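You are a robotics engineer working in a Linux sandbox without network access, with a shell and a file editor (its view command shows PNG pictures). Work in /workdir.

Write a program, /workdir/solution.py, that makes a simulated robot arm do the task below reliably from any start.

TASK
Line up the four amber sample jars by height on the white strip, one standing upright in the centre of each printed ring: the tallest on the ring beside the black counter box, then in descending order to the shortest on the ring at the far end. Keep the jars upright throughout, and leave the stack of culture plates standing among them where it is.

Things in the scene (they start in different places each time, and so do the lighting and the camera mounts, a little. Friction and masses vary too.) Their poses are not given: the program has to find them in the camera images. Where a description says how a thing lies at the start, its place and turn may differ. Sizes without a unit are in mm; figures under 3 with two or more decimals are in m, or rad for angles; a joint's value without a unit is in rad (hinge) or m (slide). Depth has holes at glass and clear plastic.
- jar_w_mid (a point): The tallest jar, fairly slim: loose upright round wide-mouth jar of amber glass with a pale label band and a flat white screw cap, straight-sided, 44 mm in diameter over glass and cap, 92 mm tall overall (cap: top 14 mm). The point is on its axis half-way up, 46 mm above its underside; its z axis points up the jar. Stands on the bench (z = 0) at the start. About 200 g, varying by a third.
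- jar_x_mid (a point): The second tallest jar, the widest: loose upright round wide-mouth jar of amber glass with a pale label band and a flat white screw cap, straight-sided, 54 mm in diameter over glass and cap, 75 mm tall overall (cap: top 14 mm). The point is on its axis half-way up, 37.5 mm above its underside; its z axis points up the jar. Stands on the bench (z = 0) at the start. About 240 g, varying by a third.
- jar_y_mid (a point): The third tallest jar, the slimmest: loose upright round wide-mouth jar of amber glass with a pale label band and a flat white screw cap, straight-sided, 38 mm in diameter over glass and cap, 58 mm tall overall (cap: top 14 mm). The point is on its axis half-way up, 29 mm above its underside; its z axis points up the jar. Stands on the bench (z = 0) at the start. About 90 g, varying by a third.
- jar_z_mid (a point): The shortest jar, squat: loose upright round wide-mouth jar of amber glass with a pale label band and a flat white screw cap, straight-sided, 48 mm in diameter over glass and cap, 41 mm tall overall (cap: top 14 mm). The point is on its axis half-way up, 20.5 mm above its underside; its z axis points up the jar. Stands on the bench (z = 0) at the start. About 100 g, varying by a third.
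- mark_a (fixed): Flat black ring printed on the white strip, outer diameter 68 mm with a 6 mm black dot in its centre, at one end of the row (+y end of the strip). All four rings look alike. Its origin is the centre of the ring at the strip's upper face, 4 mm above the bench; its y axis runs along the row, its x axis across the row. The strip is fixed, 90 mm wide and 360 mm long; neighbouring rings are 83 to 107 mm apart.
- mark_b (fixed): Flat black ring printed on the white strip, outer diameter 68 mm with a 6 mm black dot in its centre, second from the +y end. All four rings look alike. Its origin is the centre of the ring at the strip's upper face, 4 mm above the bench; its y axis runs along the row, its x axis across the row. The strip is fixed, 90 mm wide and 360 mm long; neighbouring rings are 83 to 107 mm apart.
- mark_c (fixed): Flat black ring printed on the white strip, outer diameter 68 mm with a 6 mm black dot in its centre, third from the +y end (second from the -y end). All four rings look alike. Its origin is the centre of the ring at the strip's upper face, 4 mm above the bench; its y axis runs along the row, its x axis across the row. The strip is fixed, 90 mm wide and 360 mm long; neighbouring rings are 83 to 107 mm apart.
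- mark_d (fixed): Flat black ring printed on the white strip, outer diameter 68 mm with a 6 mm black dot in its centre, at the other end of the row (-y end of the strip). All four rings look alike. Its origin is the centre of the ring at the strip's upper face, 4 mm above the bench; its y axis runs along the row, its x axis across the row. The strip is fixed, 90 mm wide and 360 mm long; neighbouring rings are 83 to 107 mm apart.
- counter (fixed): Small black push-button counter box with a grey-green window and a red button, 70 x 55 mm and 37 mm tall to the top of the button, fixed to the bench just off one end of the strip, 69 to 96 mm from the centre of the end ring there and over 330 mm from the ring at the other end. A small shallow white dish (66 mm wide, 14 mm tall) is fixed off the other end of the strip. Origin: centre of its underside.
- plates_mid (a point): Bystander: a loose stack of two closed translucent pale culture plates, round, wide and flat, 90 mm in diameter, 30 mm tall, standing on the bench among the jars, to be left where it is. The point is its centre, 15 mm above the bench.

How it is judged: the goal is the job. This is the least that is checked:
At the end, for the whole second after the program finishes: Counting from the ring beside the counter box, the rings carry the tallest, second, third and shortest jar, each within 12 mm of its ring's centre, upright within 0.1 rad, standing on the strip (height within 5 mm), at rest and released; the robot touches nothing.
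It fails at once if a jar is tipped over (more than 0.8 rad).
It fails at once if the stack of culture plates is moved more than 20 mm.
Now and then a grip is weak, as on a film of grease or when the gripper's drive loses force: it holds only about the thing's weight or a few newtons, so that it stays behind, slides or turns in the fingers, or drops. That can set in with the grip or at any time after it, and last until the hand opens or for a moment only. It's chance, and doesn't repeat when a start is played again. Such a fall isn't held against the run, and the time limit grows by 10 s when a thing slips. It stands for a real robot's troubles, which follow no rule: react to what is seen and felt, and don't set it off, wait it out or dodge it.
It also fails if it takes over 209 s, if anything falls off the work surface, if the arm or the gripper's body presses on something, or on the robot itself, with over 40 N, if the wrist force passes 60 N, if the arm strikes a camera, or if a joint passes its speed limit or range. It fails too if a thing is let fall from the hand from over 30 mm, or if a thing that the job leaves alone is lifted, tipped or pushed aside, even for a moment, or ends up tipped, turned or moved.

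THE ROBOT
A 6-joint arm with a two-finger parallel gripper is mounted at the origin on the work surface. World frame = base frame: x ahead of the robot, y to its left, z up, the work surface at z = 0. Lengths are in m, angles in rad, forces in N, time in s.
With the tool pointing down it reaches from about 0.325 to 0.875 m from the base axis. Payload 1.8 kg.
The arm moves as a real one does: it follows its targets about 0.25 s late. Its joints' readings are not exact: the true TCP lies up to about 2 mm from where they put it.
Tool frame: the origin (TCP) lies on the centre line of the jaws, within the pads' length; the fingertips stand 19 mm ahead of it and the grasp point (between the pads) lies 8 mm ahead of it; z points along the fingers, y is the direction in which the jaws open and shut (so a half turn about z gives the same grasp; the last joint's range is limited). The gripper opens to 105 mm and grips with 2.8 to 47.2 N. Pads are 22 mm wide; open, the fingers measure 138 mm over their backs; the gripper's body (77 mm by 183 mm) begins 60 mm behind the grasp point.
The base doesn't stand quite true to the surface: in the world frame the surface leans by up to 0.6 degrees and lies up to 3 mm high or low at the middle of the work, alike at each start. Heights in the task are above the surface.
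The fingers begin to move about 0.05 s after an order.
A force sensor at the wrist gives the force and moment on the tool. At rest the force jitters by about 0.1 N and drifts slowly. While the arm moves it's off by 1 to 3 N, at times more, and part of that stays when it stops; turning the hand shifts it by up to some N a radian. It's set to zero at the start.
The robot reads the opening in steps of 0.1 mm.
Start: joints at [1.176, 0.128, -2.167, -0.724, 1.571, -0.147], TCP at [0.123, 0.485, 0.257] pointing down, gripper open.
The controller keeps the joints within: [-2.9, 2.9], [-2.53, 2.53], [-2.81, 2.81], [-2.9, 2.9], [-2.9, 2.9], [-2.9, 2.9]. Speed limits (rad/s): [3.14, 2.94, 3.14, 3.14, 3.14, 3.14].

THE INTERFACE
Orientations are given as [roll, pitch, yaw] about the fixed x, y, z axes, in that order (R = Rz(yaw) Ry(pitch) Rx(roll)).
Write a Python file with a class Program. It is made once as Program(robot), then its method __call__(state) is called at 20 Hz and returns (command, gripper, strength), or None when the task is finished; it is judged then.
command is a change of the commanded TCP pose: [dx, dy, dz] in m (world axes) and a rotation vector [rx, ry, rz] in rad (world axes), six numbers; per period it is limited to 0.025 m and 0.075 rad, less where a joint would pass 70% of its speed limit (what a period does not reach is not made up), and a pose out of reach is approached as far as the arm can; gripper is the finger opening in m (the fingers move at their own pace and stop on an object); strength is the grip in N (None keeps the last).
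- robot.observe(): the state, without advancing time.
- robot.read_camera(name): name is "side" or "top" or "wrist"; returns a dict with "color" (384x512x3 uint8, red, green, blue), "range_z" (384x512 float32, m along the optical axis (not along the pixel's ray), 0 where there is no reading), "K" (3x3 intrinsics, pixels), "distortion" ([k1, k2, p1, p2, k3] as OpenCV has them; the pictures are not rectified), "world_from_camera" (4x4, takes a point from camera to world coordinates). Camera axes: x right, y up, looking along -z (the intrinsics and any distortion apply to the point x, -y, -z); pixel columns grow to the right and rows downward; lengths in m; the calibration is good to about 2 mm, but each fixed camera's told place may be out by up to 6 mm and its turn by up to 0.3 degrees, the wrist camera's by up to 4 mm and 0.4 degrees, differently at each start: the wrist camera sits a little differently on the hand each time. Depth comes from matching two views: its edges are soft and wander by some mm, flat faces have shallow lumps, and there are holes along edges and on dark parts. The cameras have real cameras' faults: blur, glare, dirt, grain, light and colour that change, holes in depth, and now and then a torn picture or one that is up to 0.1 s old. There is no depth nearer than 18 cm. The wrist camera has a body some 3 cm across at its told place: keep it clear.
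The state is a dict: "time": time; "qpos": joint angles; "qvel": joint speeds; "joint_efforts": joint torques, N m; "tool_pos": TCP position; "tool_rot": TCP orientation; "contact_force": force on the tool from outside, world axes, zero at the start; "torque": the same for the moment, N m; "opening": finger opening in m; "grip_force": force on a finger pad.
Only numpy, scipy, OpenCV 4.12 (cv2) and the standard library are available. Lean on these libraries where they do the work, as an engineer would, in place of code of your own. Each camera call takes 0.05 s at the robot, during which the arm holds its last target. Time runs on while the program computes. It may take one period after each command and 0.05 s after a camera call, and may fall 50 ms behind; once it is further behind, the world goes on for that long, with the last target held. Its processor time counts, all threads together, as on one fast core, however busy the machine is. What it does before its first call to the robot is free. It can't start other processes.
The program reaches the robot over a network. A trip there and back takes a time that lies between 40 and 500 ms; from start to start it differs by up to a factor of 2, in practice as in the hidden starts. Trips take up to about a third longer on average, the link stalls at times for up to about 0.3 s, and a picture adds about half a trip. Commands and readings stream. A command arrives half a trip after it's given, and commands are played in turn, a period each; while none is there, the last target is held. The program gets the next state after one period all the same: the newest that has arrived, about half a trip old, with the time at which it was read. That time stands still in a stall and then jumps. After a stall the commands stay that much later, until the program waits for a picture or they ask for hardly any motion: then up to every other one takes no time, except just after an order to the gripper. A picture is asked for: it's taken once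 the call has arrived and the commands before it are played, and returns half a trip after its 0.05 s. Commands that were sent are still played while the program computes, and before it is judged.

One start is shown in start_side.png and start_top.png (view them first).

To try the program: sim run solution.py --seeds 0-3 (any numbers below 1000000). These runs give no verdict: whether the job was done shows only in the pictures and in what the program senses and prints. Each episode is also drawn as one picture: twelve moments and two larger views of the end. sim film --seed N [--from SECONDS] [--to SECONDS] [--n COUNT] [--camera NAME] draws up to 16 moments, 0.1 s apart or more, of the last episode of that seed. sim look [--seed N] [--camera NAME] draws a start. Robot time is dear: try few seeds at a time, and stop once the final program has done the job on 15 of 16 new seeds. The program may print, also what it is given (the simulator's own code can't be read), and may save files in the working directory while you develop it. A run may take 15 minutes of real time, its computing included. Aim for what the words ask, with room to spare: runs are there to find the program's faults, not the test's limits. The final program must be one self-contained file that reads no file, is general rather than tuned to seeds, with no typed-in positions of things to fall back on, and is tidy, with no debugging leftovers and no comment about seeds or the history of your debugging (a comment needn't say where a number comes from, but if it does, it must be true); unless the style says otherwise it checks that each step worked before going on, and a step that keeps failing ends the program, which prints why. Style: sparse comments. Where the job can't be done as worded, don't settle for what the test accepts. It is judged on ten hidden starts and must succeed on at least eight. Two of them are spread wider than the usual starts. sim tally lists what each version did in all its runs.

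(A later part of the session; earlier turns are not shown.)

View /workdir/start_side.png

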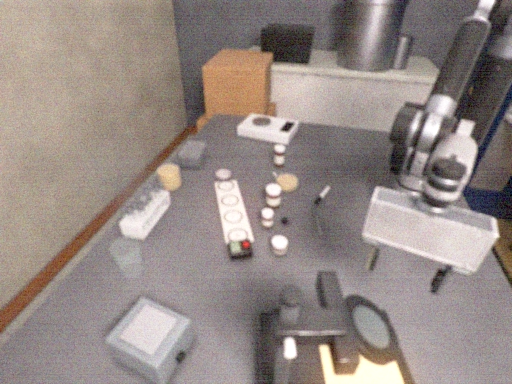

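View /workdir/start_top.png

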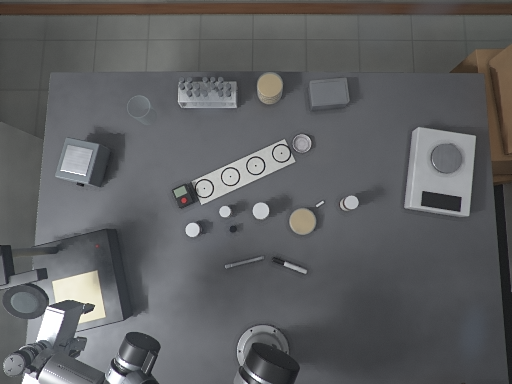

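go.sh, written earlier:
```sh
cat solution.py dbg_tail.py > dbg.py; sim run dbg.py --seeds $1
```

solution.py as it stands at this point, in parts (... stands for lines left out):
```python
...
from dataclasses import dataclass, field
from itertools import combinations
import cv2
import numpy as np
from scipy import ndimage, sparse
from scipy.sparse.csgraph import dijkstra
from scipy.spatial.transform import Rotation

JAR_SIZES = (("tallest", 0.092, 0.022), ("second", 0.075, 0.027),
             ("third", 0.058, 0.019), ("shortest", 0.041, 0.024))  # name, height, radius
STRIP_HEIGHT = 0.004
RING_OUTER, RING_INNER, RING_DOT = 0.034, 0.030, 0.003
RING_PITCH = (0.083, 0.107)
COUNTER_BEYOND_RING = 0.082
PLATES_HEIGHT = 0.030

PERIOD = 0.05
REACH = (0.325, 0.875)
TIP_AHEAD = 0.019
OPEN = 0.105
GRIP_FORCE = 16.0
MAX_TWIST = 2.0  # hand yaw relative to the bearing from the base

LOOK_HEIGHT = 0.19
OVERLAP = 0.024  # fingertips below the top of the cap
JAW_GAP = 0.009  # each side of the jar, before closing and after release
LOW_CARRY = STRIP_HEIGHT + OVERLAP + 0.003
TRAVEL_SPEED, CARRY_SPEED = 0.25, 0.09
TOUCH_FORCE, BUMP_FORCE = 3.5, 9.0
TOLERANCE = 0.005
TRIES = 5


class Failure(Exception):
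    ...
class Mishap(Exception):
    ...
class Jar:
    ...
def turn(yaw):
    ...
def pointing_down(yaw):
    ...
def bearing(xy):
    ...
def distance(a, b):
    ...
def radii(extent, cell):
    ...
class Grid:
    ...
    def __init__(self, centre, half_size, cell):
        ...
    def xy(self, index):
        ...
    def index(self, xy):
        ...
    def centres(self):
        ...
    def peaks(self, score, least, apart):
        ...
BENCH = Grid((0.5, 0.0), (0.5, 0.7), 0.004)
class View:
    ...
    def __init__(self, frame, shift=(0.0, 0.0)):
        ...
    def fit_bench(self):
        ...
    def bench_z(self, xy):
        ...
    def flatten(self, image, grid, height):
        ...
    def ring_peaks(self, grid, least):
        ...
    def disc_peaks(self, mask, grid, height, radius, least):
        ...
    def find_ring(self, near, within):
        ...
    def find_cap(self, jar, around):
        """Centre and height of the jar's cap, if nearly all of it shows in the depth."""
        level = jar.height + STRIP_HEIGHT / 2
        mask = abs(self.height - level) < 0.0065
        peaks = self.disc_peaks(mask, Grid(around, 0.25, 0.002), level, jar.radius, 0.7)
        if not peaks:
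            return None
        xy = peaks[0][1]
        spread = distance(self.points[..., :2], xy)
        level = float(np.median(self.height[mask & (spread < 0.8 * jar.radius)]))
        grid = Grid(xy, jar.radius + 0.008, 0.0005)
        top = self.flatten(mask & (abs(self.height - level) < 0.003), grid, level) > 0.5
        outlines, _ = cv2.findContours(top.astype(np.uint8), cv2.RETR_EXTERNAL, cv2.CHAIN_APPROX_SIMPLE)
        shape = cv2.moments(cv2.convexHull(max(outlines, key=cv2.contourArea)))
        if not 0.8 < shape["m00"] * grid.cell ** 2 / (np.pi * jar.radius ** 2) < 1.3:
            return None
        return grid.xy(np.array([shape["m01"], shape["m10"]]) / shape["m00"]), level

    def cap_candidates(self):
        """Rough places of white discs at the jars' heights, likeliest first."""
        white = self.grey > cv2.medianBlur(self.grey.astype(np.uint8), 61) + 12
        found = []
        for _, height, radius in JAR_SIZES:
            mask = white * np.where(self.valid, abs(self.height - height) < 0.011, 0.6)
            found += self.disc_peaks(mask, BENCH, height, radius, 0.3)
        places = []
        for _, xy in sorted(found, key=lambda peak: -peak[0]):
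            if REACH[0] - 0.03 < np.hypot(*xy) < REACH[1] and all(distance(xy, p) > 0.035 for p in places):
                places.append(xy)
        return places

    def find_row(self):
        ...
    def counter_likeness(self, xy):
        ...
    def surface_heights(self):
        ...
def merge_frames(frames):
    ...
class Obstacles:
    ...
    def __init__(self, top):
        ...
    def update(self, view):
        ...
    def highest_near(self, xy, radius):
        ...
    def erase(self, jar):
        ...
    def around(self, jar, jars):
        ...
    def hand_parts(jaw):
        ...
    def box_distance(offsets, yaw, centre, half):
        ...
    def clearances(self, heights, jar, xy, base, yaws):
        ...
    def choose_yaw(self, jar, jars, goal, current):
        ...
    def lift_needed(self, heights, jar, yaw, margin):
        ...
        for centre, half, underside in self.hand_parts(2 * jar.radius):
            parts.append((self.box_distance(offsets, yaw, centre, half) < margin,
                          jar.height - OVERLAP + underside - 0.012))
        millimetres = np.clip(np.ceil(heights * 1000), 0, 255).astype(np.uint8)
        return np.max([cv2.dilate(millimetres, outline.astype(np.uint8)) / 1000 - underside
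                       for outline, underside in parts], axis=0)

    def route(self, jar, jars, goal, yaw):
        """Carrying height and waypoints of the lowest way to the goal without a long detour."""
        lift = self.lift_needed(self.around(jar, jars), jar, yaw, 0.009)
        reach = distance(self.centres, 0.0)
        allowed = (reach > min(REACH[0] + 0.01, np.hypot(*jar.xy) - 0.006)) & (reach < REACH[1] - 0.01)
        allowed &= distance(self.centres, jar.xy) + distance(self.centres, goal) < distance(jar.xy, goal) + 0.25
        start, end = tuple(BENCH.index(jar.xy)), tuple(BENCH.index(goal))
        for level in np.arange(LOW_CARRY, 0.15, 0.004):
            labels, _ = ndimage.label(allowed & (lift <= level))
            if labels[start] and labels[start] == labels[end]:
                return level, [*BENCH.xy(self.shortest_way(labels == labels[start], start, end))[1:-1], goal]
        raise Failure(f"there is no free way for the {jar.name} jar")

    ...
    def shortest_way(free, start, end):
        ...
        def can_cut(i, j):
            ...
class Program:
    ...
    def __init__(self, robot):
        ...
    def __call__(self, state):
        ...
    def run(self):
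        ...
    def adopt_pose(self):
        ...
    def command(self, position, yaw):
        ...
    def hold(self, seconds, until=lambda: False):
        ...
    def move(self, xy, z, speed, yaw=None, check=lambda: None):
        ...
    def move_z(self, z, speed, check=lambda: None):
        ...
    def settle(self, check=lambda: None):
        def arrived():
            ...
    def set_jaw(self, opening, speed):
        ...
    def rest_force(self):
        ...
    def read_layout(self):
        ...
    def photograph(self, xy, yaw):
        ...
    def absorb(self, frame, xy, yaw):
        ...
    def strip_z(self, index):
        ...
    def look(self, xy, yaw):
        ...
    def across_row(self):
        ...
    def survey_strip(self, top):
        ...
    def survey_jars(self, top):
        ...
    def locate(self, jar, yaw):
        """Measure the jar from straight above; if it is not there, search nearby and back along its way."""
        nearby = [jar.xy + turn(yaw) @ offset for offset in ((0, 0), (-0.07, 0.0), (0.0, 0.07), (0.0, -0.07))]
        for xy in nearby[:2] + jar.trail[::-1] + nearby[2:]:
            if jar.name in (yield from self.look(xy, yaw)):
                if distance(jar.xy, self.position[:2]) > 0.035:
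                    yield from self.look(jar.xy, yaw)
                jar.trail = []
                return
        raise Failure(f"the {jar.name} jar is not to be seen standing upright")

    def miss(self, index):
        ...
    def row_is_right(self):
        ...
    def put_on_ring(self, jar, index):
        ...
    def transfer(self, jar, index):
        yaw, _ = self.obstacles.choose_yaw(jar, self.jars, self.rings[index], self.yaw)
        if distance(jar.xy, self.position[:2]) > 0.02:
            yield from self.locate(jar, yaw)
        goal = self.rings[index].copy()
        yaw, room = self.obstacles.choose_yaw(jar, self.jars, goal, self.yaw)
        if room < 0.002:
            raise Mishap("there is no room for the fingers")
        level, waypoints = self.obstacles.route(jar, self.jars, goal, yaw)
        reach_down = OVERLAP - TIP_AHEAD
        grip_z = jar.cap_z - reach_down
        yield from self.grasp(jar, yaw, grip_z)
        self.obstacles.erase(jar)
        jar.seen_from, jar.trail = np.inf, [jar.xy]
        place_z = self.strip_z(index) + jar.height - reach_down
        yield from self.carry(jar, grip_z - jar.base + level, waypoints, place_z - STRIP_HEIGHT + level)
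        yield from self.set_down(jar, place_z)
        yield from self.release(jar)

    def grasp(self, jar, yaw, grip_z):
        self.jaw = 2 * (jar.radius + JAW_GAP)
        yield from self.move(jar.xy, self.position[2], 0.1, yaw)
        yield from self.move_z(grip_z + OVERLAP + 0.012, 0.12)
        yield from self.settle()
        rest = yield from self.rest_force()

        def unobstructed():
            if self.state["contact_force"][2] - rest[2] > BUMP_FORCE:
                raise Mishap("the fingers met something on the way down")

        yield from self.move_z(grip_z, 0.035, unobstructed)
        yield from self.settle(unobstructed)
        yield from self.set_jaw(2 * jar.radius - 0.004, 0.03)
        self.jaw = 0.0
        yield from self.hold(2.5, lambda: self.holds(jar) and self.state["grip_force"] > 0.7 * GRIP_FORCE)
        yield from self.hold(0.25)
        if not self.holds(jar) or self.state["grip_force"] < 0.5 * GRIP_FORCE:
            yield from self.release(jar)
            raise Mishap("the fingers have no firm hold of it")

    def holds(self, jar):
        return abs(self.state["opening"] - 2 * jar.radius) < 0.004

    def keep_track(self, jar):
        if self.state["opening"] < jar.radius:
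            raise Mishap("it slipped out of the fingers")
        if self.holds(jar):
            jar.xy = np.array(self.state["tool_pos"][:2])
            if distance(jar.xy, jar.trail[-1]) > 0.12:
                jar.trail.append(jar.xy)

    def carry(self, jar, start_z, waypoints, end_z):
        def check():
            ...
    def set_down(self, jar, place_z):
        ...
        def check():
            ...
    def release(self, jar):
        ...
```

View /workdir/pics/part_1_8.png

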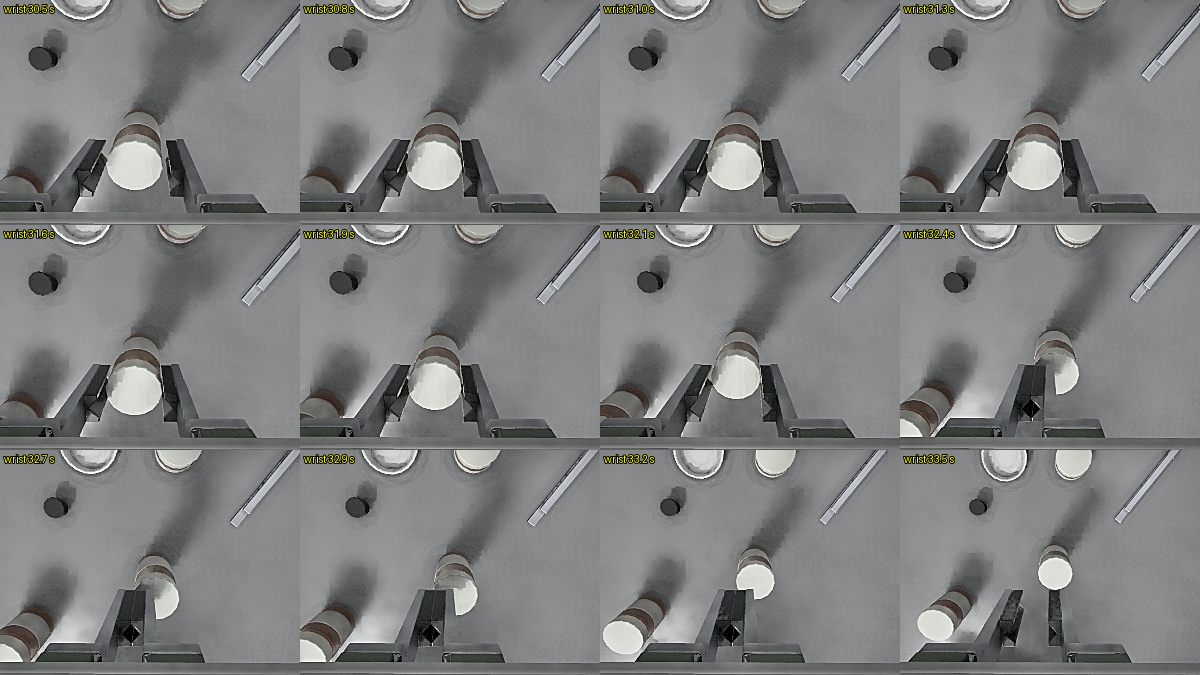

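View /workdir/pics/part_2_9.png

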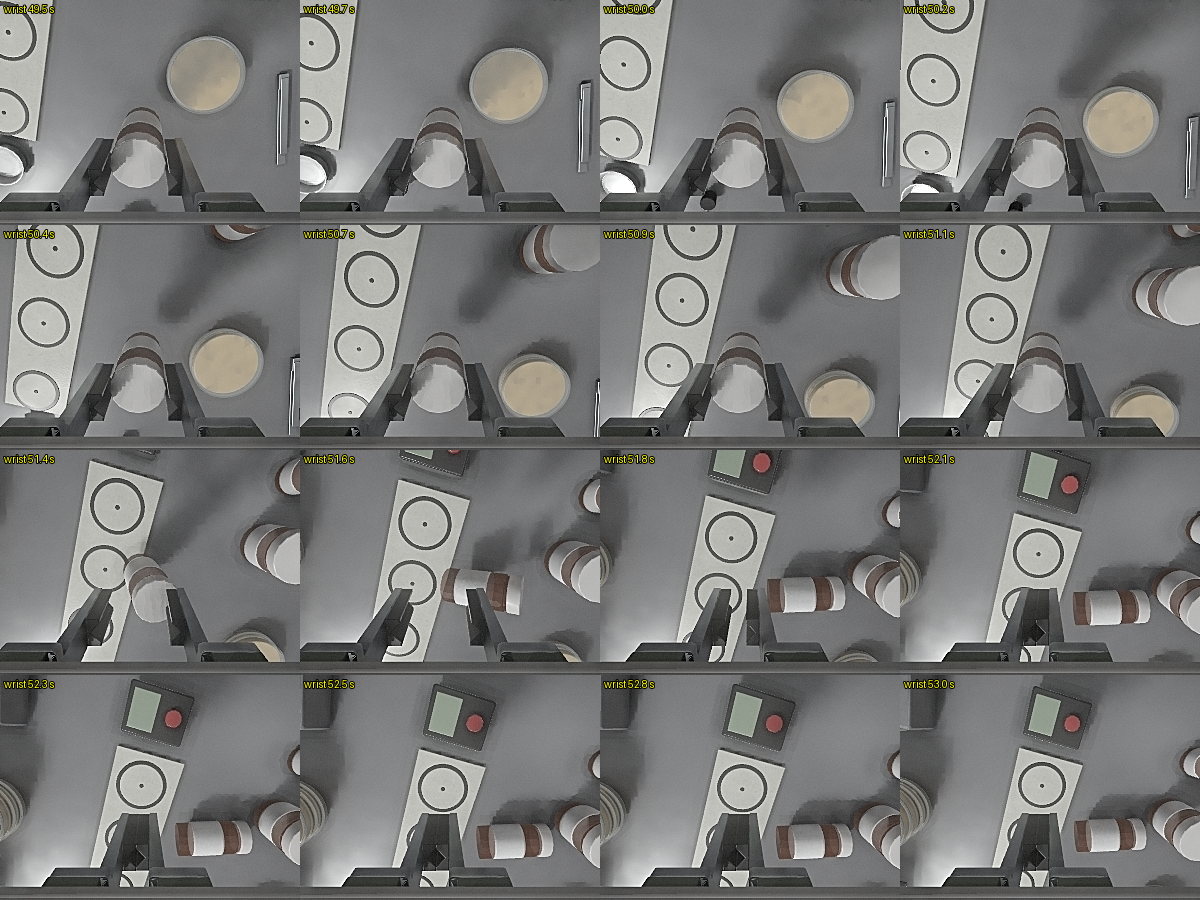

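```bash
cd /workdir; python3 - <<'E'
s=open('solution.py').read()
def rep(a,b):
    global s
    assert s.count(a)==1,a
    s=s.replace(a,b)
rep('''        yield from self.set_jaw(2 * jar.radius - 0.004, 0.03)
        self.jaw = 0.0
''','''        yield from self.set_jaw(2 * jar.radius - SQUEEZE, 0.03)
''')
rep('''LOW_CARRY =''','''SQUEEZE = 0.004  # small, so that the fingers do not snap shut and knock a jar that slips out
LOW_CARRY =''')
rep('''abs(self.state["opening"] - 2 * jar.radius) < 0.004''','''abs(self.state["opening"] - 2 * jar.radius) < 0.7 * SQUEEZE''')
rep('''        if self.state["opening"] < jar.radius:
            raise Mishap("it slipped out of the fingers")
        if self.holds(jar):
            jar.xy = np.array(self.state["tool_pos"][:2])
            if distance(jar.xy, jar.trail[-1]) > 0.12:
                jar.trail.append(jar.xy)
''','''        if self.state["opening"] < 2 * jar.radius - 0.7 * SQUEEZE and self.state["grip_force"] < 0.3:
            raise Mishap("it slipped out of the fingers")
        jar.xy = np.array(self.state["tool_pos"][:2])
        if distance(jar.xy, jar.trail[-1]) > 0.12:
            jar.trail.append(jar.xy)
''')
rep("if distance(jar.xy, self.position[:2]) > 0.02:","if distance(jar.xy, self.position[:2]) > 0.03:")
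rep("if distance(jar.xy, self.position[:2]) > 0.035:","if distance(jar.xy, self.position[:2]) > 0.03:")
rep('''    def route(self, jar, jars, goal, yaw):
        """Carrying height and waypoints of the lowest way to the goal without a long detour."""
        lift = self.lift_needed(self.around(jar, jars), jar, yaw, 0.009)
''','''    def route(self, jar, jars, rings, goal, yaw):
        """Carrying height and waypoints of the lowest way to the goal without a long detour."""
        lift = self.lift_needed(self.around(jar, jars), jar, yaw, 0.009)
        # A jar that drops onto the strip's edge may topple: if possible, cross it only beside the goal.
        row = bearing(rings[-1] - rings[0])
        near_strip = self.box_distance(self.centres - rings.mean(axis=0), row, 0.0, STRIP_HALF_SIZE) < jar.radius
        off_lane = abs((self.centres - goal) @ turn(row)[:, 0]) > 0.02
        lift[near_strip & off_lane] = np.maximum(lift[near_strip & off_lane], LOW_CARRY + 0.001)
''')
rep("STRIP_HEIGHT = 0.004\n","STRIP_HEIGHT = 0.004\nSTRIP_HALF_SIZE = (0.18, 0.045)\n")
rep("route(jar, self.jars, goal, yaw)","route(jar, self.jars, self.rings, goal, yaw)")
rep("for level in np.arange(LOW_CARRY, 0.15, 0.004):","for level in np.arange(LOW_CARRY, 0.15, 0.002):")
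rep("LOW_CARRY = STRIP_HEIGHT + OVERLAP + 0.003","LOW_CARRY = STRIP_HEIGHT + OVERLAP + 0.002  # a jar that slides stays clear of the strip until it is out")
open('solution.py','w').write(s)
E
sh go.sh 7-12 | grep -v yaw
```

```text
seed 7: ran (109.81 s, 1.76 s of it while the program computed)
  peaks (forces smoothed over 0.04 s; joint_speed as a share of its limit): {'wrist_N': 11.65, 'joint_speed': 0.4}
  printed:
    20.7 located tallest [497.1 100.8] base -0.0 miss [-112.6  -71.5]
       route 0.03 [[560.0, 164.0], [610.0, 172.0]]
    26.1 grasped 43.7 16.0 [-2.5 -2.1  0.1]
    34.0 down cmd -1.3 meas -0.8 [-1.3 -0.4  8.8]
    37.6 located tallest [610.7 172.7] base 4.0 miss [1.  0.4]
    41.3 located second [ 392.5 -261.2] base 0.0 miss [-239.  -339.9]
       route 0.03 [[412.0, -60.0], [572.0, 68.0], [631.0, 79.0]]
    47.1 grasped 53.6 16.0 [-2.8 -2.7  0.2]
    58.4 down cmd -0.3 meas 0.2 [-1.7 -0.1 13.3]
    61.7 located second [632.6  79.3] base 4.0 miss [1.1 0.5]
    64.7 located third [ 540.2 -153.5] base 0.0 miss [-107.6 -132.2]
       route 0.03 [[584.0, -36.0], [648.0, -21.0]]
    70.5 grasped 37.6 16.0 [-2.2 -2.6 -0.1]
    78.5 down cmd -0.1 meas 0.3 [-1.5 -0.1  9.4]
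    82.0 located third [650.  -21.7] base 4.0 miss [ 2.2 -0.4]
    84.9 located shortest [487.1 -99.4] base 0.1 miss [-179.2   12.3]
       route 0.03 [[608.0, -124.0], [666.0, -112.0]]
    90.6 grasped 47.6 16.0 [-2.3 -2.5  0.2]
    98.6 down cmd 0.1 meas 0.6 [-1.2  0.1 10.3]
    102.2 located shortest [ 668.5 -112.4] base 4.0 miss [ 2.1 -0.7]
    108.2 located tallest [612.5 175.3] base 3.9 miss [2.8 3. ]
    Done; jars off centre by 4.1, 1.2, 2.2, 2.2 mm
    /workdir/d/r_363550.pkl shift [ 0.3 -0.8]
seed 8: ran (123.13 s, 1.83 s of it while the program computed)
  peaks (forces smoothed over 0.04 s; joint_speed as a share of its limit): {'wrist_N': 11.18, 'joint_speed': 0.4}
  printed:
    25.4 located tallest [375.5 227.5] base -0.3 miss [-232.1  428.2]
       route 0.03 [[484.0, 292.0], [532.0, 288.0], [684.0, 68.0], [680.0, -176.0], [608.0, -201.0]]
    30.9 grasped 43.7 16.0 [ 0.7  6.5 -0.3]
    46.0 down cmd -0.3 meas 0.1 [-1.2  0.4 10. ]
    49.4 located tallest [ 609.2 -201. ] base 3.8 miss [ 1.6 -0.3]
    53.6 located second [437.7 397.6] base -0.2 miss [-148.6  512.4]
       route 0.03 [[668.0, 140.0], [664.0, -88.0], [592.0, -116.0], [586.0, -115.0]]
    58.9 grasped 53.6 16.0 [ 0.8  6.4 -0.2]
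    72.8 down cmd -0.6 meas -0.2 [-1.4  0.4 11.4]
    76.2 located second [ 588.1 -115.4] base 3.8 miss [ 1.9 -0.7]
    79.1 located third [ 415.8 -100.3] base -0.1 miss [-148.4  -76.1]
       route 0.03 [[524.0, -32.0], [564.0, -24.0]]
    84.9 grasped 37.7 16.0 [0.9 6.4 0.3]
    93.3 down cmd -0.4 meas 0.0 [-1.2  0.  10.2]
    96.8 located third [566.5 -24.2] base 3.9 miss [2.2 0. ]
    99.5 located shortest [436.3  92.6] base -0.2 miss [-106.6   20.8]
       route 0.03 [[472.0, 56.0], [543.0, 72.0]]
    107.1 grasped 47.6 16.0 [-0.1 -0.3  0.1]
    114.7 down cmd -0.6 meas -0.1 [-1.6  0.5 10.6]
    118.4 located shortest [545.1  72.9] base 3.8 miss [2.2 1.1]
    Done; jars off centre by 1.7, 2.0, 2.2, 2.5 mm
    /workdir/d/r_395790.pkl shift [ 0.1 -0.7]
seed 9: ran (127.47 s, 1.64 s of it while the program computed)
  peaks (forces smoothed over 0.04 s; joint_speed as a share of its limit): {'wrist_N': 10.96, 'joint_speed': 0.45}
  printed:
       route 0.03 [[576.0, -28.0], [584.0, -124.0], [628.0, -132.0], [667.0, -131.0]]
    29.7 grasped 43.7 16.0 [-4.1 -0.4  0.6]
    42.4 down cmd -0.2 meas 0.3 [-1.9  0.4 11.8]
    46.5 located tallest [ 668.3 -131.2] base 3.5 miss [ 1.4 -0.7]
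    49.9 located second [ 475.5 -145.6] base -0.4 miss [-186.1  -98.9]
       route 0.03 [[604.0, -48.0], [662.0, -47.0]]
    56.0 grasped 53.6 16.0 [-3.9 -0.2 -0.4]
    66.2 down cmd -0.6 meas -0.1 [-1.8  0.2 11.4]
    70.4 located second [662.7 -47. ] base 3.6 miss [ 1.1 -0.2]
    73.9 located third [ 477.2 -230.1] base -0.3 miss [-182.9 -277.4]
       route 0.03 [[592.0, 44.0], [660.0, 47.0]]
    80.1 grasped 37.6 16.0 [-4.3 -0.1 -0. ]
    91.8 down cmd -0.8 meas -0.2 [-1.1 -0.1  7.5]
    96.1 located third [661.3  47.4] base 3.7 miss [1.1 0. ]
    99.7 located shortest [445.8 291.9] base -0.3 miss [-208.9  139.2]
       route 0.03 [[448.0, 180.0], [496.0, 144.0], [655.0, 153.0]]
    106.2 grasped 47.6 16.0 [-4.3 -0.1  0.2]
    117.3 down cmd -0.8 meas -0.3 [-1.  -0.1  7.3]
    121.9 located shortest [656.2 153. ] base 3.6 miss [1.4 0.2]
    Done; jars off centre by 1.5, 1.1, 1.1, 1.4 mm
    /workdir/d/r_375739.pkl shift [-2.   1.9]
seed 10: ran (118.62 s, 1.77 s of it while the program computed)
  peaks (forces smoothed over 0.04 s; joint_speed as a share of its limit): {'wrist_N': 14.73, 'joint_speed': 0.45}
  printed:
       route 0.03 [[524.0, -4.0], [528.0, -116.0], [600.0, -146.0]]
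    29.3 grasped 43.7 16.0 [2.4 0.  0.2]
    40.0 down cmd 0.6 meas 1.1 [-1.8  0.3 16. ]
    43.5 located tallest [ 601.7 -147.2] base 4.0 miss [ 1.4 -0.8]
    46.4 located second [ 425.4 -196.9] base -0.0 miss [-202.2 -135.5]
       route 0.03 [[552.0, -40.0], [628.0, -61.0]]
    52.2 grasped 53.6 16.0 [ 2.3 -0.1  0.3]
    61.6 down cmd -0.2 meas 0.2 [-1.4 -0.1 12.1]
    65.1 located second [628.9 -62.1] base 4.0 miss [ 1.3 -0.7]
    68.6 located third [434. 324.] base 0.0 miss [-222.9  294.1]
       route 0.03 [[520.0, 272.0], [592.0, 52.0], [657.0, 30.0]]
    74.1 grasped 37.6 16.0 [2.5 0.  0.3]
    84.9 down cmd -0.7 meas -0.2 [-1.  -0.3  7.7]
    88.5 located third [658.5  29.3] base 4.1 miss [ 1.5 -0.7]
    91.9 located shortest [ 366.3 -324.5] base -0.2 miss [-316.9 -442.4]
       route 0.03 [[604.0, 136.0], [683.0, 118.0]]
    97.7 grasped 47.6 16.0 [2.7 0.1 0.4]
    110.4 down cmd -2.3 meas -1.8 [-1.1 -0.3 10. ]
    114.1 located shortest [684.9 118.1] base 3.8 miss [1.8 0.1]
    Done; jars off centre by 1.5, 1.4, 1.7, 1.8 mm
    /workdir/d/r_402258.pkl shift [ 1.8 -3.2]
seed 11: ran (130.33 s, 1.73 s of it while the program computed)
  peaks (forces smoothed over 0.04 s; joint_speed as a share of its limit): {'wrist_N': 11.81, 'joint_speed': 0.4}
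  printed:
    27.4 located tallest [ 485.  -186.9] base 0.0 miss [-113.7  -89.1]
       route 0.03 [[516.0, -88.0], [592.0, -92.0], [599.0, -98.0]]
    33.3 grasped 43.7 16.0 [-0.5  2.1  0.2]
    43.5 down cmd -0.2 meas 0.2 [-2.   0.2 13. ]
    47.6 located tallest [600.3 -97.7] base 4.0 miss [1.6 0.1]
    51.7 located second [334.9 302. ] base 0.0 miss [-290.7  303.8]
       route 0.03 [[520.0, 264.0], [548.0, 224.0], [548.0, 24.0], [626.0, -2.0]]
    57.7 grasped 53.6 16.0 [-0.8  2.3 -0.1]
    71.1 down cmd -0.0 meas 0.4 [-2.2  0.1 13.2]
    75.1 located second [627.7  -1.9] base 4.0 miss [ 2. -0.]
    78.6 located third [442.9 -95.2] base -0.0 miss [-208.1 -190.4]
       route 0.03 [[544.0, 12.0], [572.0, 104.0], [620.0, 104.0], [651.0, 95.0]]
    84.9 grasped 37.7 16.0 [-1.   2.3  0.7]
    96.0 down cmd -0.3 meas 0.2 [-1.5 -0.6  9. ]
    100.2 located third [652.8  95.2] base 4.0 miss [1.8 0. ]
    103.7 located shortest [432.8 -12.2] base 0.1 miss [-243.5 -198.8]
       route 0.03 [[604.0, 204.0], [676.0, 187.0]]
    109.9 grasped 47.6 16.0 [-1.2  2.   0.9]
    121.1 down cmd -0.2 meas 0.4 [-1.9 -0.6  9.4]
    125.3 located shortest [678.2 186.9] base 4.1 miss [1.9 0.4]
    Done; jars off centre by 1.6, 2.0, 1.8, 1.9 mm
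    /workdir/d/r_372343.pkl shift [2.8 2.1]
seed 12: ran (127.53 s, 1.6 s of it while the program computed)
  peaks (forces smoothed over 0.04 s; joint_speed as a share of its limit): {'wrist_N': 11.86, 'joint_speed': 0.39}
  printed:
       route 0.03 [[664.0, -164.0], [708.0, -108.0], [692.0, 20.0], [616.0, 272.0], [588.0, 280.0], [533.0, 264.0]]
    28.7 grasped 43.7 16.0 [1.3 1.2 0.5]
    45.0 down cmd -1.4 meas -0.9 [-1.1 -0.5  8.5]
    48.8 located tallest [534.  264.7] base 3.8 miss [0.7 0.6]
    52.0 located second [368.5 226.4] base -0.1 miss [-186.7   46.2]
       route 0.032 [[420.0, 132.0], [448.0, 116.0], [504.0, 120.0], [555.0, 180.0]]
    58.0 grasped 53.6 16.0 [0.7 1.1 1.1]
    69.0 down cmd -0.5 meas 0.0 [-2.  -0.6 13.4]
    73.0 located second [556.3 180.2] base 3.8 miss [1.1 0.1]
    76.6 located third [289.6 356.6] base -0.1 miss [-291.7  272.5]
       route 0.03 [[436.0, 128.0], [520.0, 68.0], [581.0, 84.0]]
    82.8 grasped 37.6 16.0 [0.8 0.8 0.5]
    94.7 down cmd -0.0 meas 0.4 [-1.4  0.1 11.1]
    99.0 located third [583.4  83.9] base 3.9 miss [ 2.1 -0.2]
    102.1 located shortest [500.7 -37.9] base -0.3 miss [-108.4  -29.5]
       route 0.03 [[609.0, -8.0]]
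    108.5 grasped 47.6 16.0 [1.5 0.6 0.5]
    116.9 down cmd -0.6 meas -0.1 [-1.3  0.   9.6]
    121.3 located shortest [610.9  -8.5] base 3.8 miss [ 1.7 -0.1]
    Done; jars off centre by 0.9, 1.1, 2.1, 1.7 mm
    /workdir/d/r_383835.pkl shift [-1.9 -0.8]
seed 7 drawn, picture: /workdir/pics/film_27_7.png
seed 8 drawn, picture: /workdir/pics/film_27_8.png
seed 9 drawn, picture: /workdir/pics/film_27_9.png
seed 10 drawn, picture: /workdir/pics/film_27_10.png
seed 11 drawn, picture: /workdir/pics/film_27_11.png
seed 12 drawn, picture: /workdir/pics/film_27_12.png
6 run
```

```bash
cd /workdir; cat > t2.py <<'E'
import pickle,sys,numpy as np
from solution import *
np.set_printoptions(precision=1,suppress=True)
f=sys.argv[1];sh=np.array(eval(sys.argv[2]))/1000
fr,log,ev=pickle.load(open(f,'rb'));jars=[Jar(*s) for s in JAR_SIZES]
for c in fr[3:]:
    y=c['st']['tool_rot'][2];xy=c['st']['tool_pos'][:2];v=View(c,turn(y)@sh);s=''
    for j in jars:
        r=v.find_cap(j,xy)
        if r:
            s+=f' {j.name} {r[0]*1000}'
            p=v.ring_peaks(Grid(r[0],.05,.0007),0.25)
            if p and r[1]-j.height>.002: s+=f' (ring {p[0][0]:.2f} d={(r[0]-p[0][1])*1000})'
    print('%.1f yaw %.2f'%(c['st']['time'],y),xy*1000,s)
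E
python3 t2.py d/r_363550.pkl "[.3,-.8]"
```

View /workdir/pics/film_27_7.png

```text
6.6 yaw 1.77 [639.2  27.5]  tallest [498.  102.7] third [ 540.7 -148.6]
10.1 yaw 0.19 [639.5  27.1]  tallest [500.9 101.7] shortest [491.  -96.7]
13.7 yaw -1.38 [638.5  25.9]  shortest [488.3 -98.5]
17.4 yaw -1.38 [ 392.  -250.9]  second [ 392.6 -261.1] shortest [481.7 -99.3]
20.7 yaw -1.38 [500.8 101.5]  tallest [497.1 100.9]
37.6 yaw -1.38 [610.1 172.4]  tallest [610.8 172.8] (ring 0.30 d=[  1.4 -31.5])
41.3 yaw -1.38 [ 392.5 -260.7]  second [ 392.5 -261.1] shortest [483.7 -99.8]
61.7 yaw -1.38 [631.6  78.7]  tallest [610.7 171.8] (ring 0.28 d=[ 0.7 -0.7]) second [632.6  79.3] (ring 0.32 d=[  0.7 -18.2])
64.7 yaw -1.20 [ 540.7 -148.7]  third [ 540.2 -153.4] shortest [ 487.4 -100.1]
82.0 yaw -1.20 [647.7 -21.4]  second [632.5  78.5] (ring 0.44 d=[  9.8 -49.7]) third [650.  -21.7] (ring 0.42 d=[ 2.1 -0.7]) shortest [488.4 -98.6]
84.9 yaw -1.20 [487.5 -99.9]  third [648.  -21.4] (ring 0.35 d=[ 0.  -0.7]) shortest [487.1 -99.4]
102.2 yaw -1.20 [ 666.8 -111.9]  third [650.1 -22.6] (ring 0.30 d=[-49.7  31.5]) shortest [ 668.5 -112.3] (ring 0.45 d=[ 2.8 -0.7])
105.5 yaw 0.20 [599.6  21.7]  second [633.4  80.5] (ring 0.30 d=[2.1 0.7]) third [650.6 -18.2] (ring 0.67 d=[2.8 3.5]) shortest [ 669.8 -108.6] (ring 0.51 d=[2.8 3.5])
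108.2 yaw 0.20 [610.8 172.7]  tallest [612.5 175.3] (ring 0.32 d=[2.8 2.1]) second [634.1  82.9] (ring 0.36 d=[2.8 4.9]) third [651.1 -16.9] (ring 0.46 d=[2.8 4.9])
```

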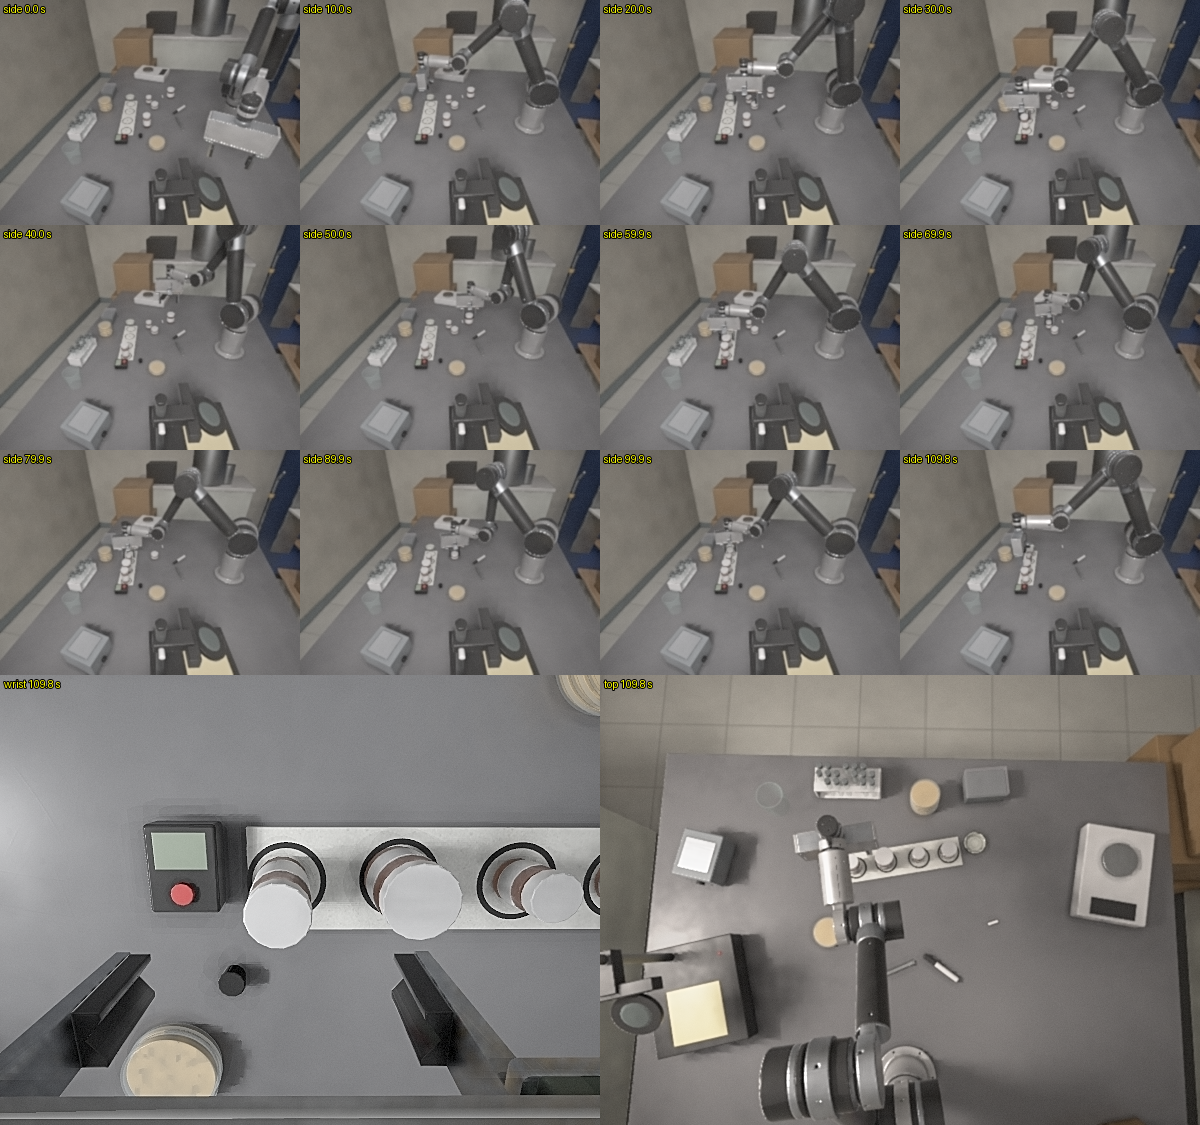

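```bash
cd /workdir; cat > t3.py <<'E'
import pickle,sys,glob,numpy as np
from solution import *
jars=[Jar(*s) for s in JAR_SIZES];T=[]
for f in ['363550','395790','375739','382843']:
  fr,log,ev=pickle.load(open(f'd/r_{f}.pkl','rb'));n=0
  for c in fr[6:]:
    y=c['st']['tool_rot'][2];xy=c['st']['tool_pos'][:2];v=View(c)
    for j in jars:
        r=v.find_cap(j,xy)
        if r and distance(r[0],xy)<.03 and n<3:
            n+=1;g=Grid(r[0],.04,.0003)
            a=cv2.cvtColor(v.flatten(v.grey,g,r[1]).astype(np.uint8),cv2.COLOR_GRAY2BGR)
            h=v.flatten(np.nan_to_num(v.height,nan=-1),g,r[1]);b=cv2.applyColorMap(np.clip((h-r[1]+.012)/.016*255,0,255).astype(np.uint8),cv2.COLORMAP_TURBO);b[h<-.01]=0
            m=g.shape[0]//2
            for i in(a,b):
                cv2.circle(i,(m,m),int(j.radius/.0003),(0,0,255) if i is a else (255,255,255),1);cv2.line(i,(m,m),(int(m+60*np.sin(y)),int(m+60*np.cos(y))),(0,255,0),1)
            T.append(np.hstack([a,b]))
cv2.imwrite('a.png',np.vstack([np.hstack(T[i:i+3]) for i in range(0,12,3)]))
E
python3 t3.py
```

View /workdir/a.png

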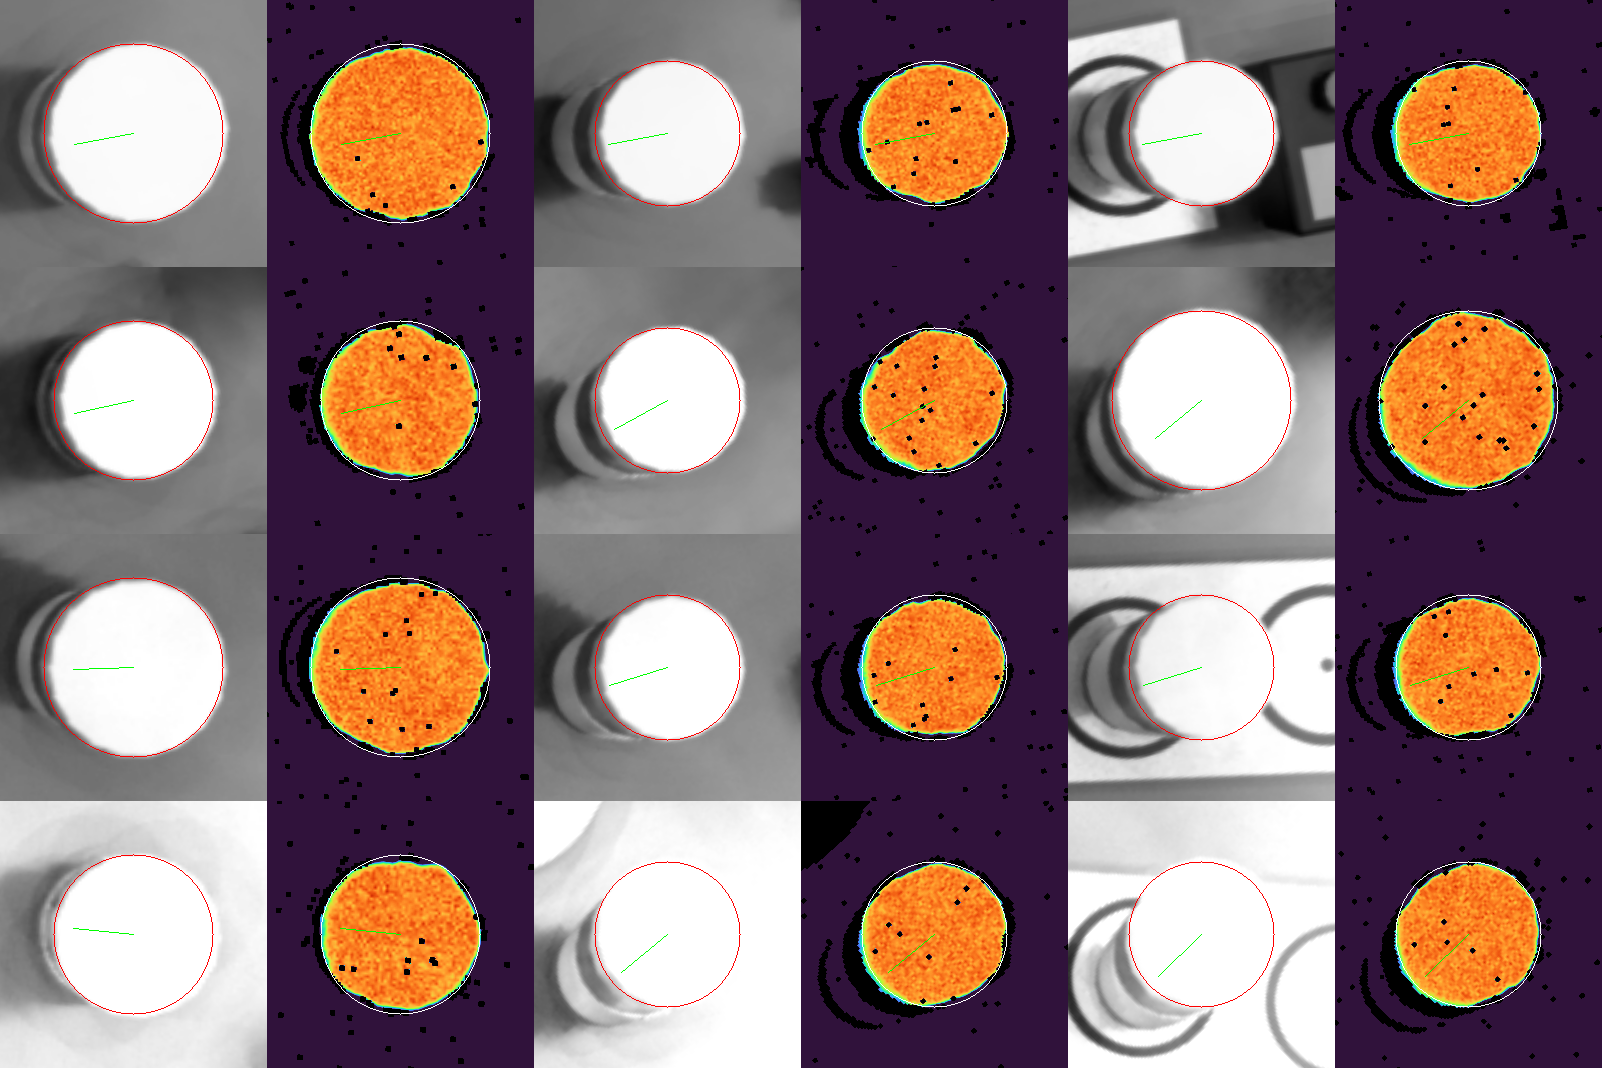

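```bash
cd /workdir; python3 - <<'E'
s=open('solution.py').read()
a=s.index("        xy = peaks[0][1]\n");b=s.index("    def cap_candidates")
s=s[:a]+'''        spread = distance(self.points[..., :2], peaks[0][1])
        level = float(np.median(self.height[mask & (spread < 0.8 * jar.radius)]))
        top = (abs(self.height - level) < 0.003) & (spread < jar.radius + 0.007)
        top = ndimage.binary_opening(top)
        shape = cv2.moments(cv2.convexHull(self.points[top][:, :2].astype(np.float32) * 1000))
        if not 0.8 < shape["m00"] / (np.pi * (1000 * jar.radius) ** 2) < 1.3:
            return None
        return np.array([shape["m10"], shape["m01"]]) / shape["m00"] / 1000, level

'''+s[b:]
open('solution.py','w').write(s)
E
python3 t2.py d/r_363550.pkl "[.3,-.8]"; python3 t2.py d/r_395790.pkl "[.1,-.7]"; python3 t3.py
```

View /workdir/a.png

```text
6.6 yaw 1.77 [639.2  27.5]  tallest [496.7 102.6] third [ 540.2 -151. ]
10.1 yaw 0.19 [639.5  27.1]  tallest [499.5 102.6] shortest [489.7 -97.5]
13.7 yaw -1.38 [638.5  25.9]  shortest [487.1 -98.7]
17.4 yaw -1.38 [ 392.  -250.9]  second [ 392.7 -260.4]
20.7 yaw -1.38 [500.8 101.5]  tallest [497.  101.6]
37.6 yaw -1.38 [610.1 172.4]  tallest [610.7 173.6] (ring 0.31 d=[  1.4 -30.8])
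41.3 yaw -1.38 [ 392.5 -260.7]  second [ 392.5 -260.4] shortest [484.3 -98.2]
61.7 yaw -1.38 [631.6  78.7]  tallest [610.5 173.6] (ring 0.28 d=[0.  1.4]) second [632.6  80. ] (ring 0.32 d=[  0.7 -17.5])
64.7 yaw -1.20 [ 540.7 -148.7]  third [ 540.1 -152.8] shortest [486.9 -99.1]
82.0 yaw -1.20 [647.7 -21.4]  second [632.2  80. ] (ring 0.46 d=[  9.1 -49.7]) third [649.9 -21.1] (ring 0.42 d=[2.1 0. ]) shortest [487.1 -98.6]
84.9 yaw -1.20 [487.5 -99.9]  third [649.1 -20. ] (ring 0.35 d=[0.7 0.7]) shortest [486.9 -98.7]
102.2 yaw -1.20 [ 666.8 -111.9]  third [649.8 -21.2] (ring 0.30 d=[-49.7  33.6]) shortest [ 668.4 -111.7] (ring 0.44 d=[ 2.8 -0.7])
105.5 yaw 0.20 [599.6  21.7]  second [633.   80.9] (ring 0.30 d=[ 11.2 -10.5]) third [650.3 -18.7] (ring 0.67 d=[2.8 2.8]) shortest [ 669.6 -109.6] (ring 0.51 d=[2.8 2.8])
108.2 yaw 0.20 [610.8 172.7]  tallest [611.8 175.4] (ring 0.32 d=[2.1 2.1]) second [633.6  82. ] (ring 0.36 d=[2.1 3.5]) third [650.7 -18.6] (ring 0.46 d=[2.1 2.8])
6.8 yaw 1.80 [572.7 -72.9]  third [415.  -98.1]
10.3 yaw 0.23 [573.3 -73.5]  third [415.6 -98.5]
13.8 yaw -1.34 [571.7 -73.8]  third [415.7 -99.3]
16.9 yaw -1.34 [432.   92.2]  shortest [435.   91.8]
19.6 yaw -1.05 [376. 228.]  tallest [374.8 227.9]
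22.5 yaw -0.87 [440. 396.]  tallest [374.9 229.9] second [437.4 398. ]
25.4 yaw -0.87 [375.  227.2]  tallest [375.  228.1]
49.4 yaw -0.87 [ 607.9 -201. ]  tallest [ 608.8 -200.5] (ring 0.35 d=[1.4 0. ])
53.6 yaw -0.87 [437.8 397.4]  second [437.3 398.2]
76.2 yaw -0.87 [ 586.2 -114.6]  tallest [ 608.  -199.8] (ring 0.51 d=[1.4 1.4]) second [ 587.7 -114.8] (ring 0.32 d=[  9.1 -14.7])
79.1 yaw -0.87 [417.1 -99.9]  third [415.4 -99.8]
96.8 yaw -0.87 [564.8 -24.4]  second [ 586.8 -114.3] (ring 0.47 d=[1.4 0. ]) third [566.  -23.7] (ring 0.46 d=[2.1 0. ]) shortest [436.7  90.7]
99.5 yaw -0.26 [435.  91.]  shortest [435.6  92.8]
118.4 yaw 1.23 [543.1  71.7]  third [565.1 -21.5] (ring 0.56 d=[1.4 2.8]) shortest [544.8  72.4] (ring 0.62 d=[2.1 0.7])
121.5 yaw 0.23 [536.4 -76. ]  tallest [ 607.9 -199. ] (ring 0.34 d=[0.7 2.1]) second [ 587.3 -113.9] (ring 0.49 d=[1.4 1.4]) third [566.1 -23.6] (ring 0.50 d=[ 2.1 -0. ]) shortest [545.7  70.3] (ring 0.41 d=[ 10.5 -18.2])
```

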